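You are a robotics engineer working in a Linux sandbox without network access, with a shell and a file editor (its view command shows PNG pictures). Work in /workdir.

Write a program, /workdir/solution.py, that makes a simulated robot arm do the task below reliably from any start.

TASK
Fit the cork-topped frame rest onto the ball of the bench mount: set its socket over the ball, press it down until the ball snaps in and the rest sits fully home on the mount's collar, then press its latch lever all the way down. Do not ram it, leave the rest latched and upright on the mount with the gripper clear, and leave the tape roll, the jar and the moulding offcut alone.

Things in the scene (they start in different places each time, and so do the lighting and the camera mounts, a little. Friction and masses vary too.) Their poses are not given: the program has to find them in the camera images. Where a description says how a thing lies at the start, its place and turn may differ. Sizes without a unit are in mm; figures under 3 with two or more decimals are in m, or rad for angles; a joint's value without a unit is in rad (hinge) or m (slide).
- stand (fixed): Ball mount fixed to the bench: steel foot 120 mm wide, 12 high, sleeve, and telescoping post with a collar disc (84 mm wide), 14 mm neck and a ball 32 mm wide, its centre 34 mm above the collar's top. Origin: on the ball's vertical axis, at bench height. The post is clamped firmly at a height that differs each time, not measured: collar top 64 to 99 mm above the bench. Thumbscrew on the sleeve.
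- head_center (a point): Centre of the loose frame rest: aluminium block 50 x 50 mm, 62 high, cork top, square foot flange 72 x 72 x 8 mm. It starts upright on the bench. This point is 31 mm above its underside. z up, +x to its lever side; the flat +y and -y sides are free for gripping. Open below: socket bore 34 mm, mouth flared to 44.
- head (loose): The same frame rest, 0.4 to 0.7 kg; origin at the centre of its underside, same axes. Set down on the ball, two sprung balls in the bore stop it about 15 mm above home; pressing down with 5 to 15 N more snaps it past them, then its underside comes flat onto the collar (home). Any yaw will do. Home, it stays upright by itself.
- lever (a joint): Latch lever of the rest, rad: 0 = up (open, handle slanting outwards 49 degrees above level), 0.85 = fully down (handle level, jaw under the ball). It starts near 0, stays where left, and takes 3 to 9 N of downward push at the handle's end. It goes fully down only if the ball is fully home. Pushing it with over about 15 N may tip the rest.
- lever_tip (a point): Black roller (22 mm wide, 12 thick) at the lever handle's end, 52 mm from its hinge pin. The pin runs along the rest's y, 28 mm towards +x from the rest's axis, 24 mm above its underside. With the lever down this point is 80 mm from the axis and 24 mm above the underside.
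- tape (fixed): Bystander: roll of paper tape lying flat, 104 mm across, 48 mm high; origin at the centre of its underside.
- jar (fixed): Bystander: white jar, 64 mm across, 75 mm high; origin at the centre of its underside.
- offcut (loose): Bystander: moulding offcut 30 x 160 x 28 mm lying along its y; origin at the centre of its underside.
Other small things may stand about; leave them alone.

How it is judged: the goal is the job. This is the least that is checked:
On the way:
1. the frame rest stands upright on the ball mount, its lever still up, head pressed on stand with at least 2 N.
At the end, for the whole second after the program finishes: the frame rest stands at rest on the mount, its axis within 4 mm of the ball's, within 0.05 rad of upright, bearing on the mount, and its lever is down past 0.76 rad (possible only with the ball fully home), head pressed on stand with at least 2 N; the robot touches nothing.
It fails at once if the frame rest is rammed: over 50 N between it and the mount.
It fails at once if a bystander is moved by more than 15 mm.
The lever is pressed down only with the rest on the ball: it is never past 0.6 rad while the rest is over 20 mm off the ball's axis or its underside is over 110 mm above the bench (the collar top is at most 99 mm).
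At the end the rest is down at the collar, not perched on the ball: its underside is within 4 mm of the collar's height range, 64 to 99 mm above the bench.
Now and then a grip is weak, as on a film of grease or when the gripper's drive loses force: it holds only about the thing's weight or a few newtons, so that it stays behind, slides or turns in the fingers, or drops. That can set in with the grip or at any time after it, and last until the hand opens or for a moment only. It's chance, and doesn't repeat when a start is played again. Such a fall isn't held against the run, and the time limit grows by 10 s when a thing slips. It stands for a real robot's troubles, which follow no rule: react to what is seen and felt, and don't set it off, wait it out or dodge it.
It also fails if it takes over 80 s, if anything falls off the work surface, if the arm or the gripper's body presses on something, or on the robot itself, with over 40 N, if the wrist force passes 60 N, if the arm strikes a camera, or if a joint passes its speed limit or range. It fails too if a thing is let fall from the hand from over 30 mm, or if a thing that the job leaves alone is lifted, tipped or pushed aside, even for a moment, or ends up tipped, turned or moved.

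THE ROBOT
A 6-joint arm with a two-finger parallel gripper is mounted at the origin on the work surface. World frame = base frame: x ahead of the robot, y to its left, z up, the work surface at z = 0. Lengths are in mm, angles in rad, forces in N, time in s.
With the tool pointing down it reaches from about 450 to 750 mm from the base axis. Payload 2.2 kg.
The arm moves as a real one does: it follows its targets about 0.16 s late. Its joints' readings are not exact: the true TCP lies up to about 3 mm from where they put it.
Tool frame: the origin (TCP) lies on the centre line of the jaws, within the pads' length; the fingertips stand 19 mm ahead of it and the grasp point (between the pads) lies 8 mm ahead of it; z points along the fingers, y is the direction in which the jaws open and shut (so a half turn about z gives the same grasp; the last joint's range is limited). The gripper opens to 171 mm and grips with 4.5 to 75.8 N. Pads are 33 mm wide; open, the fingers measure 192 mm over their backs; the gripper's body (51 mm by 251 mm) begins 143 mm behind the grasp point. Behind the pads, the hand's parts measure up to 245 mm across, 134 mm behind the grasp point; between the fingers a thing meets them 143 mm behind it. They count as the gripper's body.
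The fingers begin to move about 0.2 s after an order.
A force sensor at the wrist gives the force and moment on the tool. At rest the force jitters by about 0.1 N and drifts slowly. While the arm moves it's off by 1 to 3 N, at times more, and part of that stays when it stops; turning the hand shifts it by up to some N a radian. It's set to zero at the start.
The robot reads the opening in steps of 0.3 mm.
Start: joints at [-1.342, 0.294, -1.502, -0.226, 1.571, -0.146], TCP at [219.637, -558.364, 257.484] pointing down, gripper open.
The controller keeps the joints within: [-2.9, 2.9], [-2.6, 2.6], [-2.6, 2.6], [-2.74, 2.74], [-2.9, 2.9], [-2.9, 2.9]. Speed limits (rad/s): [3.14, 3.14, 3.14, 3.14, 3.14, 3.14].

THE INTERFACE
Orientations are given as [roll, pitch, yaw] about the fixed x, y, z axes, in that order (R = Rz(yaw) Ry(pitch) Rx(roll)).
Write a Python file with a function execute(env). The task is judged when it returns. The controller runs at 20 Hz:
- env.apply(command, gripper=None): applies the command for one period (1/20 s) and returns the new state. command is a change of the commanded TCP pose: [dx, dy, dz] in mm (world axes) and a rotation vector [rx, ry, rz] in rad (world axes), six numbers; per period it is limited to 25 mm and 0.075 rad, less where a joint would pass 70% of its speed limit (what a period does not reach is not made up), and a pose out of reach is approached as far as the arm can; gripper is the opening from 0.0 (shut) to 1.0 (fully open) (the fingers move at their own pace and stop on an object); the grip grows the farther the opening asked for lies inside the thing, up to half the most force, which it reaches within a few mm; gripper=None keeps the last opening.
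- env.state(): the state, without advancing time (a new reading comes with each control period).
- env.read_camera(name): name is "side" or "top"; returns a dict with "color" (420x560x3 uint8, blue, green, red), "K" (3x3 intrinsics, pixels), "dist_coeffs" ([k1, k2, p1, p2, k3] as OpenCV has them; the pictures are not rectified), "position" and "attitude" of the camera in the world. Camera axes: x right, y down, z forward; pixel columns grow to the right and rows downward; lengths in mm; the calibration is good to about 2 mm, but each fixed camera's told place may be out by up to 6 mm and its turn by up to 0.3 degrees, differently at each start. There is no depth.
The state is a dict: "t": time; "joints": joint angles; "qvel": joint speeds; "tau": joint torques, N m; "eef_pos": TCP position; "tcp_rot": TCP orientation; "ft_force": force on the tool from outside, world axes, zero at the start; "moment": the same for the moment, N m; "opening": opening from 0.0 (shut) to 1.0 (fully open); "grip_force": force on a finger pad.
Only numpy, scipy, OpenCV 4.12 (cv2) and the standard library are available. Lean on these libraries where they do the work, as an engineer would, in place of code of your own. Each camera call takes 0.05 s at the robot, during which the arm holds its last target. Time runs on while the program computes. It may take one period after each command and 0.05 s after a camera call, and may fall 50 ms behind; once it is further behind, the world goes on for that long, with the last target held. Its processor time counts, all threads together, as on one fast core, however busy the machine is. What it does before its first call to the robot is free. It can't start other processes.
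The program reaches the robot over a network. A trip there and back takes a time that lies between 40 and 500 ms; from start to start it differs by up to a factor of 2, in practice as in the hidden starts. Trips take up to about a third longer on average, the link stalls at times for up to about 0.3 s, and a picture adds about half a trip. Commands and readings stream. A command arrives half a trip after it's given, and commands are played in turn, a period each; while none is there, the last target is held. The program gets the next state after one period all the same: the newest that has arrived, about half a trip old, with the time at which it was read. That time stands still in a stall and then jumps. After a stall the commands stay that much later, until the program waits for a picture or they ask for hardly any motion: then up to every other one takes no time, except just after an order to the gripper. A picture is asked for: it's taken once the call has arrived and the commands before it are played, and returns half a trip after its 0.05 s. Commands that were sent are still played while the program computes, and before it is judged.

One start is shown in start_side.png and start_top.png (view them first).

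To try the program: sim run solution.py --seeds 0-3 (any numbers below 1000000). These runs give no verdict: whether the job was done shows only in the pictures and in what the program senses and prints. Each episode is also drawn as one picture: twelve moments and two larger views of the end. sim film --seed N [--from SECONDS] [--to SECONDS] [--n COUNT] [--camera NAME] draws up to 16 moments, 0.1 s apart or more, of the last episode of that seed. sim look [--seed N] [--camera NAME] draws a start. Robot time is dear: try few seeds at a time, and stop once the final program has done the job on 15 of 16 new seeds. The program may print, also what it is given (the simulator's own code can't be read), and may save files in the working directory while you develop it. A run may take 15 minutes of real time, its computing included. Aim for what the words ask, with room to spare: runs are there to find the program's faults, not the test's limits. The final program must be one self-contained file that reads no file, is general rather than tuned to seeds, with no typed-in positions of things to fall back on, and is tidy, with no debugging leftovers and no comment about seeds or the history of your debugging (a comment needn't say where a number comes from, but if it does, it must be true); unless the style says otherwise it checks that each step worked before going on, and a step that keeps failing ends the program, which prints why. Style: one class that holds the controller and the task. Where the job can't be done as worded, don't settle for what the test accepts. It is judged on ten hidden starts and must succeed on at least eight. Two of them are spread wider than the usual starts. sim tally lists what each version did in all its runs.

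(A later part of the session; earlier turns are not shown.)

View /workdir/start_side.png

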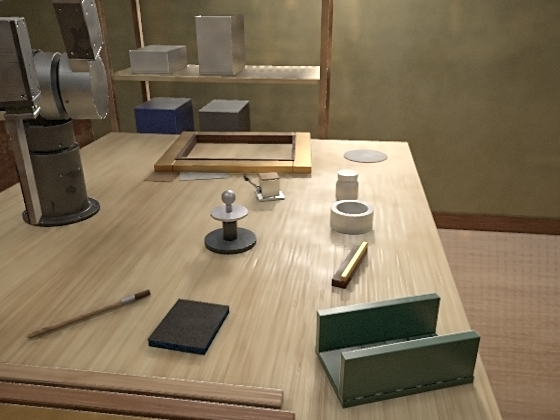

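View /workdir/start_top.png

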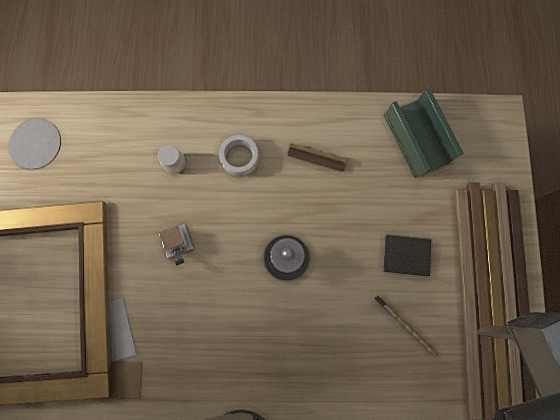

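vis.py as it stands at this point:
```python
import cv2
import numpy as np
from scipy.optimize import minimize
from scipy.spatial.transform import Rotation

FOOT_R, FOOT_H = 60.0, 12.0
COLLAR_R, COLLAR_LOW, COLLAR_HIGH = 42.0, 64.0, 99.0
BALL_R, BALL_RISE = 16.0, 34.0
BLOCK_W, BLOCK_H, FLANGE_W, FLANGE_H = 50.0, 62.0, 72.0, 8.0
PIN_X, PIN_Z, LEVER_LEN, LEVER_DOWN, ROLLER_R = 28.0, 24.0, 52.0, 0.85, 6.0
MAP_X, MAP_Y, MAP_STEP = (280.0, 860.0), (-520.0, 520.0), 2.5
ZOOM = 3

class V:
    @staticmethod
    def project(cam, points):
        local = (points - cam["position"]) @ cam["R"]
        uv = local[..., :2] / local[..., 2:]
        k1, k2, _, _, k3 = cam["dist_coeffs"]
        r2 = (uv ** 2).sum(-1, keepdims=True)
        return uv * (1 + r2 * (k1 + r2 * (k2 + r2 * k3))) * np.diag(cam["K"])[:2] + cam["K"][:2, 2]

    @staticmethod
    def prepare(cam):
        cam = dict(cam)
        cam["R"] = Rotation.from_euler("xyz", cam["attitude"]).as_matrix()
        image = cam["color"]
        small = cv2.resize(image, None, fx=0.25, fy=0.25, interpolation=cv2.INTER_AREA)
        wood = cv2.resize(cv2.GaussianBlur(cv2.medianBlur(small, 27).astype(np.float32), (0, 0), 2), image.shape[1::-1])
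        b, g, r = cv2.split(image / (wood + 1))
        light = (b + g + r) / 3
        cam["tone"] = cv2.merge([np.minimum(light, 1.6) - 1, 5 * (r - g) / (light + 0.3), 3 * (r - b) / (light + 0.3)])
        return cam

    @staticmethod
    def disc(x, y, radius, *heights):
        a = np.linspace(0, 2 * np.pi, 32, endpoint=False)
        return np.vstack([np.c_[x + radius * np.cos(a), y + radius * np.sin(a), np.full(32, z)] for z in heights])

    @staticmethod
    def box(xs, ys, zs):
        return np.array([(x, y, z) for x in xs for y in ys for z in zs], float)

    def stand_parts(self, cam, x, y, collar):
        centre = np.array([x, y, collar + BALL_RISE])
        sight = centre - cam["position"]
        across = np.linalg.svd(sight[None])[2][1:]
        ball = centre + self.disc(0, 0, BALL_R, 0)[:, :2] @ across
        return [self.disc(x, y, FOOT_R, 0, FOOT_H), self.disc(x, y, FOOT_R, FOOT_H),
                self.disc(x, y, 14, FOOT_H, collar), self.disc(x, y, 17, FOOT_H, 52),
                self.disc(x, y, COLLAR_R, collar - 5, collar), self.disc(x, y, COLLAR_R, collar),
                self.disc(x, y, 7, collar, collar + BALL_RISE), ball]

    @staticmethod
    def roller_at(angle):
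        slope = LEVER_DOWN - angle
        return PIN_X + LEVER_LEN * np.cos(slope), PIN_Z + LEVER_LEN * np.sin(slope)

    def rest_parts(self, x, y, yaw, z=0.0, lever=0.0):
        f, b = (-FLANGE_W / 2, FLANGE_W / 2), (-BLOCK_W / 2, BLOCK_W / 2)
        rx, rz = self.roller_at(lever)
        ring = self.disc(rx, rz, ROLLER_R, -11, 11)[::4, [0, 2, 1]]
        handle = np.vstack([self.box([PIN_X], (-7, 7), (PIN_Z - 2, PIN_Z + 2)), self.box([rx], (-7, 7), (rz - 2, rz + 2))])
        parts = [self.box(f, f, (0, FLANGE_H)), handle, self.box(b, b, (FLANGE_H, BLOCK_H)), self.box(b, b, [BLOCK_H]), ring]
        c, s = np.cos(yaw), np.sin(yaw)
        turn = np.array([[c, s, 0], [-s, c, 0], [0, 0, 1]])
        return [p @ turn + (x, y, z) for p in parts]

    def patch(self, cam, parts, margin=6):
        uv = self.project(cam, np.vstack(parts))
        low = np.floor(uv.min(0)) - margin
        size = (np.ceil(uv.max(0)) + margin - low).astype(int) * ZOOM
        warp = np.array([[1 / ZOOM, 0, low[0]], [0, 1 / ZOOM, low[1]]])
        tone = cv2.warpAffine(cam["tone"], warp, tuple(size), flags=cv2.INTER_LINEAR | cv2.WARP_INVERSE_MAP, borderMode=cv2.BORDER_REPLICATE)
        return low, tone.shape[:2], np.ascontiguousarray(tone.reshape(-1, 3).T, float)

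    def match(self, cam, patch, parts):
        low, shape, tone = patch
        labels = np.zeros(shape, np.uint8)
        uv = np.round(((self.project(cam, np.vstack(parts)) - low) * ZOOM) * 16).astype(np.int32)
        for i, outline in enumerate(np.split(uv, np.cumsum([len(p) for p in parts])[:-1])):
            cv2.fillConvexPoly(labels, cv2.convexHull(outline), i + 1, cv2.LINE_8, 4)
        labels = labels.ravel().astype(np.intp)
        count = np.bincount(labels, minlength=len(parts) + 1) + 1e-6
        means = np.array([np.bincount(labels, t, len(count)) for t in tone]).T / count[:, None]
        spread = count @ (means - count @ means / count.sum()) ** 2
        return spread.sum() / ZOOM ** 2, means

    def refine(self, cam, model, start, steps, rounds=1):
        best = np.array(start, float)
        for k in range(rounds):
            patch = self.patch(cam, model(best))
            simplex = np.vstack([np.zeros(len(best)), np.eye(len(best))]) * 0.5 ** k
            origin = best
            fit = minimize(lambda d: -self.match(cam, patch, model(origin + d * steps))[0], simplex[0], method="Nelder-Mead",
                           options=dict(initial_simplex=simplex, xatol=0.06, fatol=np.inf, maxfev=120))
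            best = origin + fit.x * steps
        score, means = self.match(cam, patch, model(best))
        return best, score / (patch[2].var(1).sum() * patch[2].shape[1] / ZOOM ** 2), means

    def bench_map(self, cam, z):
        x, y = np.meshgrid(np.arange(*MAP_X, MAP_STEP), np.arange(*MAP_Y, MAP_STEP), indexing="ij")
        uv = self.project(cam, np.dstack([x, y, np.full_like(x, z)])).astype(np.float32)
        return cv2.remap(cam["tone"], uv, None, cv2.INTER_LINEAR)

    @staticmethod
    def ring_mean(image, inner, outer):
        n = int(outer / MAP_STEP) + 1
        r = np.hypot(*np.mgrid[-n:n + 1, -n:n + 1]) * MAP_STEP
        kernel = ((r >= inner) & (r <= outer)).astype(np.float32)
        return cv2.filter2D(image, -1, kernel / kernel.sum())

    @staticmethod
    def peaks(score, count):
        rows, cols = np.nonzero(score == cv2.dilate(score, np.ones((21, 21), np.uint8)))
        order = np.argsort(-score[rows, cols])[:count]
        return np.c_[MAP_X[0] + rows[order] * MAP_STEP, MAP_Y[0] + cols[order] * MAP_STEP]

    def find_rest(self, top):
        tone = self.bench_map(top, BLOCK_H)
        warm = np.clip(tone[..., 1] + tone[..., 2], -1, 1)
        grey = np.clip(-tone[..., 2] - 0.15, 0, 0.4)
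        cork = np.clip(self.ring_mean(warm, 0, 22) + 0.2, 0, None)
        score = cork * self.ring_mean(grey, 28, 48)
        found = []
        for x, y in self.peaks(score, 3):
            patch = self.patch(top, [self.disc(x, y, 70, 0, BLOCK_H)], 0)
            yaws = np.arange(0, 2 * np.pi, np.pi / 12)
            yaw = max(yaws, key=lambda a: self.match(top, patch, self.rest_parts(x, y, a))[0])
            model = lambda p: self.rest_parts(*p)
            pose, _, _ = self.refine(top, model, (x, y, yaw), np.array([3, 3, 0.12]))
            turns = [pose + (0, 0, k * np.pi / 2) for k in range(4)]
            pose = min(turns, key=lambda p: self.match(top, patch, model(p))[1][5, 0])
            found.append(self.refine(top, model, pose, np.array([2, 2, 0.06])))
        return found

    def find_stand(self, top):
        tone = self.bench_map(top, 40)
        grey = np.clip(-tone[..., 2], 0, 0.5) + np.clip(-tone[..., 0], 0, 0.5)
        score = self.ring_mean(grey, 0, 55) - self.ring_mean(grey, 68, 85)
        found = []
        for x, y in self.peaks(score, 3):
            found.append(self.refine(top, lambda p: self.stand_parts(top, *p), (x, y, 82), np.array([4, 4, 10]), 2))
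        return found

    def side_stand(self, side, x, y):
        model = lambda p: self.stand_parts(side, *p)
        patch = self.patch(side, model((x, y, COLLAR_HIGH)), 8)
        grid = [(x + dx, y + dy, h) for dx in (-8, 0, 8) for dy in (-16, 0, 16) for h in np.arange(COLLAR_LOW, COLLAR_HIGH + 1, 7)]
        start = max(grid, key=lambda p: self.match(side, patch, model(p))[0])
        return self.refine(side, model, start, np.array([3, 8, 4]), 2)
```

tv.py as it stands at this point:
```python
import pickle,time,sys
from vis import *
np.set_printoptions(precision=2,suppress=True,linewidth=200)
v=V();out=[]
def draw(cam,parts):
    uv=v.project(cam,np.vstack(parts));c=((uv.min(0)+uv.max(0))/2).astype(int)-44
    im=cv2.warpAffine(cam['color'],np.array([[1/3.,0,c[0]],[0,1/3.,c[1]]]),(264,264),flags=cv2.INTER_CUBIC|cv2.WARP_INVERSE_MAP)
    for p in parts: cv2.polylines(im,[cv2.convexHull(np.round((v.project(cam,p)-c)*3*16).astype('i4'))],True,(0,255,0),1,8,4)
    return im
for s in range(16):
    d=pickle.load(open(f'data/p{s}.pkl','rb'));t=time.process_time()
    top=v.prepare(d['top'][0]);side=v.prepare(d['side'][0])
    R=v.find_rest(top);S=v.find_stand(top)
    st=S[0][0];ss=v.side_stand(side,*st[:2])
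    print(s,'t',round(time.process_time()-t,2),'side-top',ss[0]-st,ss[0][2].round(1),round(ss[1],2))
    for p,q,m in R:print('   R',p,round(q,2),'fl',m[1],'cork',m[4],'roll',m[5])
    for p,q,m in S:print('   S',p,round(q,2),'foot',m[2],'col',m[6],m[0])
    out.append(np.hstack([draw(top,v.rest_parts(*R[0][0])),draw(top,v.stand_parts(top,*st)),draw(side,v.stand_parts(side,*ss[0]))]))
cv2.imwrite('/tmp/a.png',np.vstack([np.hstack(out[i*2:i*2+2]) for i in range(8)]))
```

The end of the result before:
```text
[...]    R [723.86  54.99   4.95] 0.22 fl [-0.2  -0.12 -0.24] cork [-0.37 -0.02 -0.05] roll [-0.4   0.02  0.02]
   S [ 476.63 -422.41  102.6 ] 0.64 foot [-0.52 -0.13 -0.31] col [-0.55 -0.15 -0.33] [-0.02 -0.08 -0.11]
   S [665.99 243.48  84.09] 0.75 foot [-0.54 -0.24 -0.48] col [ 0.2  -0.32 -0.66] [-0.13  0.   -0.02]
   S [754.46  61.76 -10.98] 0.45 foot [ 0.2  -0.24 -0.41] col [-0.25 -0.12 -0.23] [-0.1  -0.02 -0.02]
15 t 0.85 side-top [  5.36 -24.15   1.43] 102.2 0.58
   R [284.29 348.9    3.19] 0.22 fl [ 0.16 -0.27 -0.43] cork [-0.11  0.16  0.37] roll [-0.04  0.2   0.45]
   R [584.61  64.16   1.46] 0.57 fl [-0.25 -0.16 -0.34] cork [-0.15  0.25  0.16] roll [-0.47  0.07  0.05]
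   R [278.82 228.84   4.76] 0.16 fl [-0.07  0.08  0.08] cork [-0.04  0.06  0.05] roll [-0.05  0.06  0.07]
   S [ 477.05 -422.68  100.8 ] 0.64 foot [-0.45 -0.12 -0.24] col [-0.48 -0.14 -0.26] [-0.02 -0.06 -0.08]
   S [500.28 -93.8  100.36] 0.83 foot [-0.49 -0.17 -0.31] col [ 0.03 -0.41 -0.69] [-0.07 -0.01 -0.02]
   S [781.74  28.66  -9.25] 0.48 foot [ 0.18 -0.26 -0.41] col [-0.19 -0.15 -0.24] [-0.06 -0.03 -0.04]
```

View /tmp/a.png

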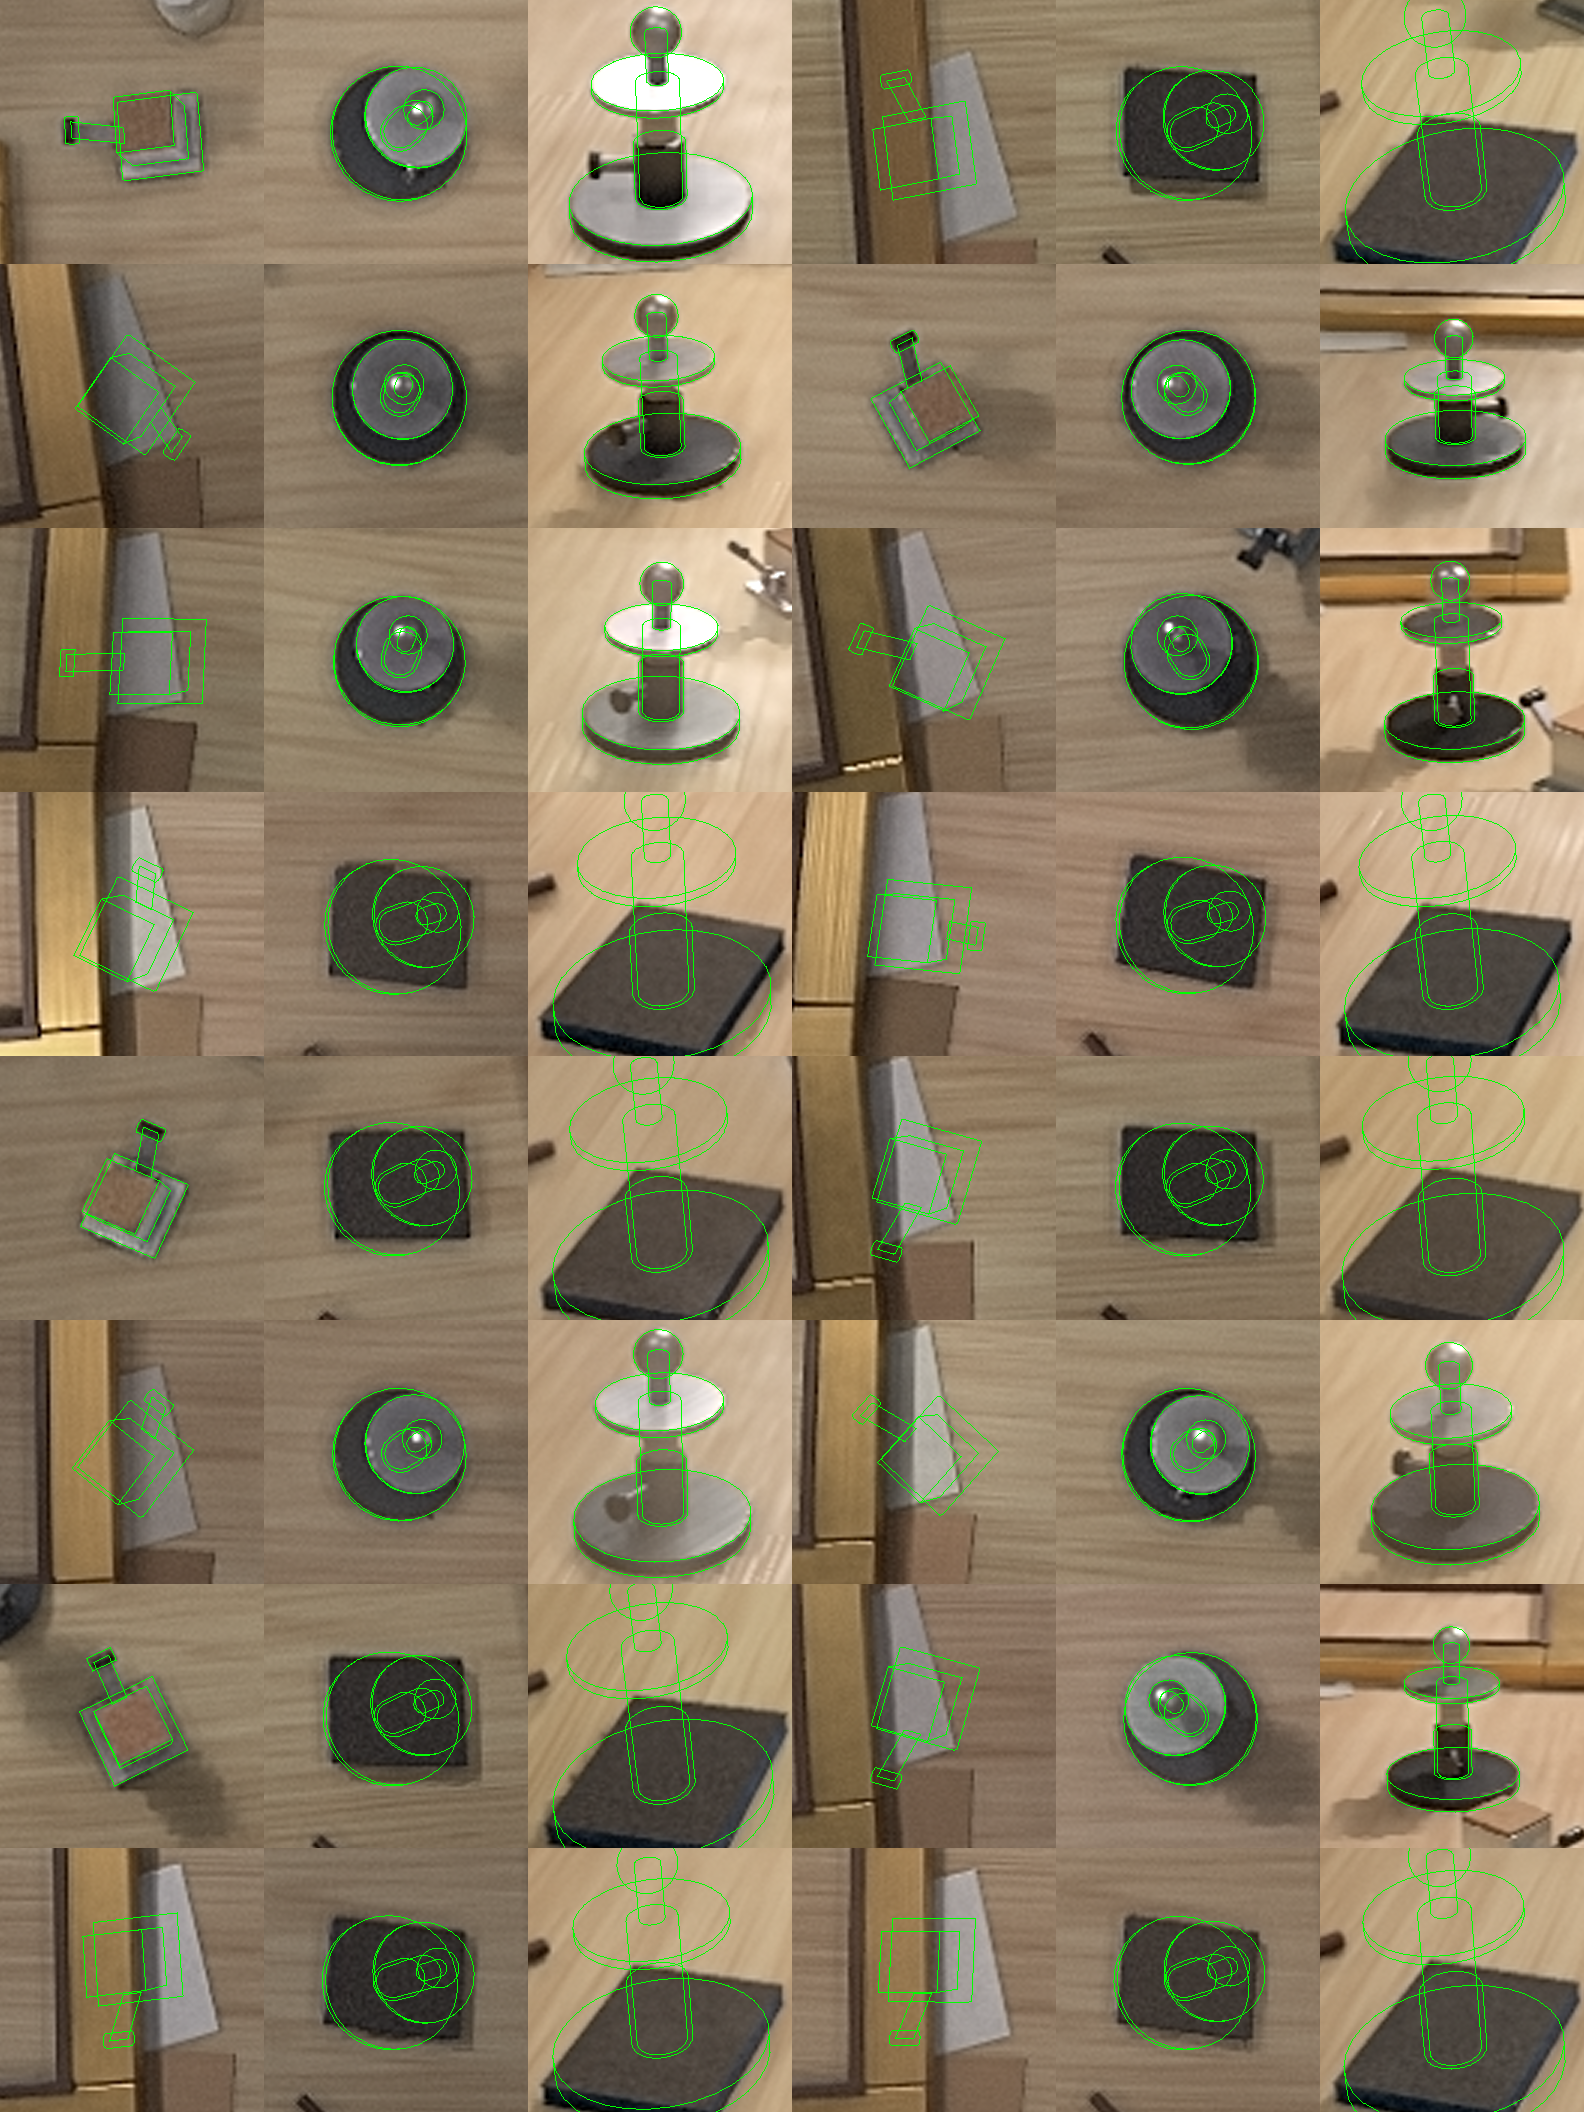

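```bash
cd /workdir; python3 - <<'E'
s=open('vis.py').read()
a=s.index('    def patch(');b=s.index('    def bench_map')
s=s[:a]+'''    def draw(self, cam, corner, shape, parts):
        labels = np.zeros(shape, np.uint8)
        uv = np.round((self.project(cam, np.vstack(parts)) - corner) * ZOOM * 16).astype(np.int32)
        for i, outline in enumerate(np.split(uv, np.cumsum([len(p) for p in parts])[:-1])):
            cv2.fillConvexPoly(labels, cv2.convexHull(outline), i + 1, cv2.LINE_8, 4)
        return labels

    def patch(self, cam, parts, margin):
        uv = self.project(cam, np.vstack(parts))
        corner = np.floor(uv.min(0)) - margin
        size = (np.ceil(uv.max(0)) + margin - corner).astype(int) * ZOOM
        warp = np.c_[np.eye(2) / ZOOM, corner]
        tone = cv2.warpAffine(cam["tone"], warp, tuple(size), flags=cv2.INTER_LINEAR | cv2.WARP_INVERSE_MAP, borderMode=cv2.BORDER_REPLICATE)
        outside = (self.draw(cam, corner, tone.shape[:2], parts) == 0).astype(np.uint8)
        near = cv2.distanceTransform(outside, cv2.DIST_L2, 3) <= margin * ZOOM
        return corner, near, np.ascontiguousarray(tone[near].T, float)

    def match(self, cam, patch, parts):
        corner, near, tone = patch
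        labels = self.draw(cam, corner, near.shape, parts)[near].astype(np.intp)
        count = np.bincount(labels, minlength=len(parts) + 1) + 1e-6
        means = np.array([np.bincount(labels, t, len(count)) for t in tone]).T / count[:, None]
        return (count @ (means - count @ means / count.sum()) ** 2).sum(), means

    def refine(self, cam, model, start, steps):
        best = np.array(start, float)
        for scale, margin in ((1.0, 4), (0.4, 3)):
            patch, origin = self.patch(cam, model(best), margin), best
            simplex = np.vstack([np.zeros(len(best)), np.eye(len(best))]) * scale
            fit = minimize(lambda d: -self.match(cam, patch, model(origin + d * steps))[0], simplex[0], method="Nelder-Mead",
                           options=dict(initial_simplex=simplex, xatol=0.06, fatol=np.inf, maxfev=100))
            best = origin + fit.x * steps
        explained, means = self.match(cam, patch, model(best))
        return best, explained / (patch[2].var(1).sum() * patch[2].shape[1]), means

'''+s[b:]
a=s.index('    def find_rest(')
s=s[:a]+'''    @staticmethod
    def rest_likeness(means):
        flange, cork, roller = means[1], means[4], means[5]
        return min(-flange[2], 0.45) + min(cork[1] + cork[2], 0.4) - roller[0] - 0.5 * abs(roller[2])

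    def find_rest(self, top):
        tone = self.bench_map(top, BLOCK_H)
        warm = np.clip(tone[..., 1] + tone[..., 2], -1, 0.4)
        grey = np.clip(-tone[..., 2] - 0.15, 0, 0.4)
        score = np.clip(self.ring_mean(warm, 0, 22) + 0.2, 0, None) * self.ring_mean(grey, 28, 48)
        found = []
        model = lambda p: self.rest_parts(*p)
        for x, y in self.peaks(score, 4):
            patch = self.patch(top, [self.disc(x, y, 80, 0, BLOCK_H)], 0)
            grid = [(x + dx, y + dy, a) for dx, dy in ((0, 0), (5, 0), (-5, 0), (0, 5), (0, -5)) for a in np.arange(0, 2 * np.pi, np.pi / 14)]
            start = max(grid, key=lambda p: self.rest_likeness(self.match(top, patch, model(p))[1]))
            found.append(self.refine(top, model, start, np.array([3, 3, 0.1])))
        return sorted(found,key=lambda f:-f[1]*self.rest_likeness(f[2]))

    def find_stand(self, top):
        tone = self.bench_map(top, 40)
        grey = np.clip(-tone[..., 2], 0, 0.5) + np.clip(-tone[..., 0], 0, 0.5)
        score = self.ring_mean(grey, 0, 55) - self.ring_mean(grey, 68, 85)
        found = []
        for x, y in self.peaks(score, 3):
            found.append(self.refine(top, lambda p: self.stand_parts(top, *p, 82), (x, y), np.array([4, 4])))
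        return sorted(found,key=lambda f:-f[1]*min(f[2][6,0]-f[2][2,0],-f[2][2,0]))

    def side_stand(self, side, x, y):
        model = lambda p: self.stand_parts(side, *p)
        patch = self.patch(side, model((x, y, COLLAR_HIGH)) + model((x, y, COLLAR_LOW)), 9)
        grid = [(x + dx, y + dy, h) for dx in (-12,-6, 0, 6,12) for dy in (-24,-12, 0, 12,24) for h in np.arange(COLLAR_LOW, COLLAR_HIGH + 1, 7)]
        start = max(grid, key=lambda p: self.match(side, patch, model(p))[0])
        return self.refine(side, model, start, np.array([3, 8, 4]))
'''
s=s.replace('MAP_X, MAP_Y, MAP_STEP = (280.0, 860.0)','MAP_X, MAP_Y, MAP_STEP = (320.0, 840.0)')
open('vis.py','w').write(s)
t=open('tv.py').read()
t=t.replace("st=S[0][0];ss=v.side_stand(side,*st[:2])","st=S[0][0];ss=v.side_stand(side,*st[:2]);st=np.r_[v.refine(top,lambda p:v.stand_parts(top,*p,ss[0][2]),st,np.array([2,2]))[0],ss[0][2]]")
t=t.replace("in R:print('   R',p,round(q,2),","in R[:2]:print('   R',p,round(q,2),round(v.rest_likeness(m),2),").replace("in S:","in S[:2]:")
open('tv.py','w').write(t)
E
OMP_NUM_THREADS=1 python3 tv.py
```

View /tmp/a.png

```text
0 t 1.01 side-top [-4.33 -0.78  0.  ] 96.4 0.78
   R [629.57 237.97   1.67] 0.76 1.27 fl [-0.08 -0.26 -0.5 ] cork [-0.24  0.3   0.22] roll [-0.46 -0.03 -0.09]
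   R [786.86  76.97   4.32] 0.41 0.38 fl [ 0.26 -0.36 -0.59] cork [-0.25 -0.11 -0.16] roll [-0.27 -0.1  -0.16]
   S [ 532.52 -280.96] 0.76 foot [-0.57 -0.26 -0.49] col [-0.08 -0.4  -0.72] [-0.14 -0.09 -0.14]
   S [793.53  79.25] 0.29 foot [ 0.07 -0.26 -0.41] col [-0.05 -0.18 -0.28] [-0.09  0.01  0.02]
1 t 1.02 side-top [  7.37 -20.07   0.  ] 61.5 0.54
   R [ 513.66 -202.68    2.62] 0.69 1.35 fl [-0.34 -0.19 -0.39] cork [-0.19  0.39  0.23] roll [-0.59 -0.05 -0.07]
   R [300.64 347.79   2.19] 0.51 1.29 fl [ 0.2  -0.33 -0.71] cork [-0.2   0.24  0.26] roll [-0.56  0.37  0.24]
   S [518.06  76.65] 0.72 foot [-0.58 -0.25 -0.49] col [-0.15 -0.38 -0.76] [-0.2  -0.08 -0.12]
   S [ 471.89 -416.36] 0.38 foot [-0.55 -0.1  -0.32] col [-0.6  -0.13 -0.38] [-0.25 -0.08 -0.15]
2 t 0.95 side-top [-1.76 -2.63  0.  ] 87.8 0.7
   R [610.47  88.42   2.74] 0.75 1.39 fl [-0.42 -0.21 -0.42] cork [-0.25  0.36  0.25] roll [-0.59  0.07  0.05]
   R [756.84  49.17   4.28] 0.43 0.6 fl [ 0.05 -0.3  -0.53] cork [-0.42 -0.1  -0.13] roll [-0.42 -0.04 -0.07]
   S [451.1  -97.03] 0.7 foot [-0.64 -0.18 -0.42] col [-0.24 -0.38 -0.73] [-0.18 -0.08 -0.13]
   S [764.52  49.77] 0.26 foot [-0.1  -0.21 -0.37] col [-0.2  -0.16 -0.25] [-0.03 -0.03 -0.03]
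3 t 0.92 side-top [ 5.52 -7.02  0.  ] 66.6 0.6
   R [ 568.58 -320.52    0.5 ] 0.74 1.38 fl [-0.16 -0.29 -0.52] cork [-0.24  0.32  0.2 ] roll [-0.57  0.08  0.07]
   R [790.23  -8.84   4.  ] 0.39 0.77 fl [ 0.12 -0.29 -0.48] cork [-0.38 -0.01 -0.04] roll [-0.4  -0.04 -0.04]
   S [468.76  60.46] 0.74 foot [-0.61 -0.19 -0.4 ] col [-0.13 -0.34 -0.71] [-0.18 -0.08 -0.11]
   S [754.35 195.15] 0.56 foot [-0.17  0.01  0.02] col [ 0.   -0.22 -0.34] [ 0.01 -0.01 -0.01]
4 t 0.92 side-top [ 2.99 -1.25  0.  ] 82.9 0.77
   R [666.92 123.67   3.81] 0.67 1.35 fl [-0.25 -0.11 -0.39] cork [-0.29  0.33  0.18] roll [-0.59  0.01 -0.05]
   R [301.31 339.41   2.18] 0.47 0.85 fl [ 0.05 -0.31 -0.69] cork [-0.17  0.21  0.37] roll [0. 0. 0.]
   S [ 583.5  -135.26] 0.71 foot [-0.59 -0.23 -0.44] col [-0.22 -0.27 -0.74] [-0.09 -0.1  -0.15]
   S [ 473.41 -425.95] 0.34 foot [-0.53 -0.09 -0.3 ] col [-0.6  -0.13 -0.36] [-0.23 -0.05 -0.12]
5 t 0.92 side-top [-0.84  6.02  0.  ] 102.4 0.49
   R [666.97 -63.74   2.49] 0.62 1.33 fl [-0.34 -0.3  -0.44] cork [-0.11  0.19  0.15] roll [-0.58  0.08  0.07]
   R [780.59   0.66   4.18] 0.46 0.75 fl [ 0.17 -0.32 -0.58] cork [-0.43 -0.03 -0.11] roll [-0.47  0.   -0.06]
   S [544.18  38.15] 0.64 foot [-0.63 -0.19 -0.41] col [-0.3  -0.31 -0.7 ] [-0.14 -0.08 -0.13]
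   S [754.6  -10.91] 0.18 foot [-0.26 -0.02 -0.05] col [-0.15 -0.16 -0.33] [-0.08 -0.06 -0.14]
6 t 0.86 side-top [4.68 4.84 0.  ] 68.5 0.7
   R [579.29 213.23   4.86] 0.7 1.26 fl [-0.18 -0.3  -0.49] cork [-0.19  0.16  0.18] roll [-0.5  -0.   -0.06]
   R [797.16  23.16   4.07] 0.48 0.45 fl [ 0.22 -0.36 -0.47] cork [-0.22 -0.1  -0.11] roll [-0.24 -0.06 -0.05]
   S [520.64 -94.18] 0.8 foot [-0.51 -0.11 -0.3 ] col [-0.05 -0.34 -0.69] [-0.19 -0.04 -0.07]
   S [ 482.89 -430.33] 0.38 foot [-0.44 -0.12 -0.25] col [-0.47 -0.15 -0.28] [-0.18 -0.07 -0.13]
7 t 0.88 side-top [-3.27  6.11  0.  ] 79.7 0.61
   R [ 652.71 -101.31    0.81] 0.75 1.21 fl [-0.22 -0.39 -0.58] cork [-0.22  0.13  0.11] roll [-0.56  0.07  0.07]
   R [754.32  32.12   4.16] 0.37 0.43 fl [ 0.18 -0.44 -0.63] cork [-0.26 -0.11 -0.18] roll [-0.3  -0.05 -0.08]
   S [516.33 143.62] 0.73 foot [-0.63 -0.26 -0.44] col [-0.19 -0.5  -0.69] [-0.14 -0.09 -0.12]
   S [ 478.45 -428.  ] 0.38 foot [-0.53 -0.19 -0.33] col [-0.6  -0.24 -0.4 ] [-0.25 -0.07 -0.13]
8 t 0.9 side-top [ 0.66 -4.15  0.  ] 80.4 0.85
   R [554.5  188.41   5.78] 0.76 1.38 fl [ 0.04 -0.39 -0.59] cork [-0.11  0.25  0.21] roll [-0.54  0.04 -0.01]
   R [720.29  34.98   4.13] 0.44 0.67 fl [ 0.19 -0.27 -0.48] cork [-0.25 -0.04 -0.03] roll [-0.3   0.03  0.02]
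   S [ 548.44 -190.15] 0.8 foot [-0.59 -0.25 -0.47] col [ 0.01 -0.44 -0.83] [-0.17 -0.06 -0.1 ]
   S [738.83  36.16] 0.19 foot [ 0.05 -0.18 -0.32] col [-0.07 -0.13 -0.2 ] [-0.12 -0.02 -0.02]
9 t 0.89 side-top [-12.54   4.34   0.  ] 93.0 0.53
   R [597.99 -79.35   4.72] 0.62 1.17 fl [-0.39 -0.06 -0.27] cork [-0.22  0.36  0.24] roll [-0.5   0.05  0.01]
   R [735.51 -17.66   4.18] 0.45 0.74 fl [ 0.09 -0.25 -0.55] cork [-0.43 -0.04 -0.08] roll [-0.42  0.01 -0.04]
   S [537.66 238.86] 0.71 foot [-0.62 -0.22 -0.52] col [ 0.   -0.4  -0.76] [-0.12 -0.09 -0.15]
   S [ 483.87 -424.19] 0.33 foot [-0.55 -0.11 -0.3 ] col [-0.61 -0.15 -0.37] [-0.24 -0.1  -0.16]
10 t 1.0 side-top [-1.11 10.52  0.  ] 98.4 0.78
   R [573.6   89.06   1.74] 0.73 1.28 fl [-0.21 -0.24 -0.46] cork [-0.16  0.21  0.21] roll [-0.45  0.02 -0.05]
   R [728.73   4.5    4.11] 0.47 0.67 fl [ 0.1  -0.24 -0.41] cork [-0.3  -0.01 -0.03] roll [-0.31 -0.   -0.02]
   S [ 502.28 -260.31] 0.76 foot [-0.48 -0.26 -0.44] col [-0.16 -0.42 -0.76] [-0.11 -0.12 -0.16]
   S [ 785.14 -514.21] 0.57 foot [-0.42 -1.21 -0.81] col [-0.45 -1.35 -0.84] [-0.34 -0.76 -0.48]
11 t 0.92 side-top [5.64 3.36 0.  ] 87.6 0.73
   R [579.21 298.46   3.28] 0.63 1.35 fl [-0.32 -0.21 -0.39] cork [-0.29  0.32  0.25] roll [-0.61  0.13  0.11]
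   R [772.07   6.54   4.19] 0.41 0.73 fl [ 0.19 -0.32 -0.5 ] cork [-0.41 -0.08 -0.08] roll [-0.45 -0.02 -0.03]
   S [ 488.64 -223.64] 0.74 foot [-0.59 -0.17 -0.42] col [-0.1  -0.38 -0.71] [-0.19 -0.04 -0.08]
   S [ 472.78 -426.69] 0.33 foot [-0.55 -0.09 -0.26] col [-0.59 -0.14 -0.36] [-0.29 -0.06 -0.12]
12 t 0.9 side-top [-8.51 -0.18  0.  ] 94.7 0.51
   R [448.2  -56.67   0.37] 0.7 1.33 fl [-0.2  -0.2  -0.45] cork [-0.11  0.38  0.16] roll [-0.52 -0.03 -0.08]
   R [301.73 346.73   0.37] 0.49 0.86 fl [ 0.15 -0.35 -0.65] cork [-0.32  0.22  0.32] roll [-0.32  0.4   0.62]
   S [594.08  74.78] 0.71 foot [-0.58 -0.23 -0.48] col [-0.1  -0.41 -0.7 ] [-0.18 -0.06 -0.1 ]
   S [ 788.36 -513.58] 0.66 foot [-0.4  -1.25 -0.87] col [-0.38 -1.46 -0.95] [-0.36 -0.73 -0.45]
13 t 0.9 side-top [-7.86  4.65  0.  ] 99.1 0.54
   R [591.17 -80.1    5.71] 0.68 1.17 fl [-0.18 -0.33 -0.46] cork [-0.17  0.13  0.14] roll [-0.52  0.11  0.12]
   R [793.57  -5.11   4.22] 0.4 0.6 fl [ 0.09 -0.31 -0.47] cork [-0.34 -0.06 -0.11] roll [-0.36 -0.05 -0.09]
   S [515.44 112.04] 0.76 foot [-0.47 -0.23 -0.39] col [ 0.   -0.52 -0.66] [-0.18 -0.05 -0.09]
   S [ 788.95 -512.23] 0.59 foot [-0.34 -1.15 -0.72] col [-0.32 -1.32 -0.78] [-0.3  -0.72 -0.41]
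14 t 0.9 side-top [  3.81 -13.37   0.  ] 105.3 0.54
   R [470.42 -88.05   2.15] 0.64 1.29 fl [-0.33 -0.15 -0.34] cork [-0.13  0.28  0.21] roll [-0.57  0.01 -0.04]
   R [735.32  55.68   4.31] 0.43 0.77 fl [ 0.21 -0.29 -0.52] cork [-0.4  -0.06 -0.1 ] roll [-0.48  0.01 -0.01]
   S [666.33 244.16] 0.73 foot [-0.54 -0.25 -0.48] col [ 0.2  -0.32 -0.66] [-0.17 -0.03 -0.1 ]
   S [723.47  44.4 ] 0.16 foot [-0.23 -0.07 -0.13] col [-0.11 -0.16 -0.31] [-0.15 -0.02 -0.03]
15 t 0.97 side-top [ 0.82 -4.48  0.  ] 97.7 0.69
   R [585.12  64.3    1.47] 0.65 1.19 fl [-0.25 -0.16 -0.35] cork [-0.15  0.25  0.16] roll [-0.47  0.08  0.05]
   R [761.49  24.75   4.13] 0.41 0.61 fl [ 0.2  -0.32 -0.52] cork [-0.32 -0.09 -0.14] roll [-0.42 -0.04 -0.07]
   S [502.59 -94.22] 0.77 foot [-0.47 -0.17 -0.32] col [ 0.04 -0.41 -0.69] [-0.16 -0.05 -0.09]
   S [ 478.88 -424.31] 0.37 foot [-0.45 -0.12 -0.24] col [-0.5  -0.14 -0.28] [-0.21 -0.06 -0.11]
```

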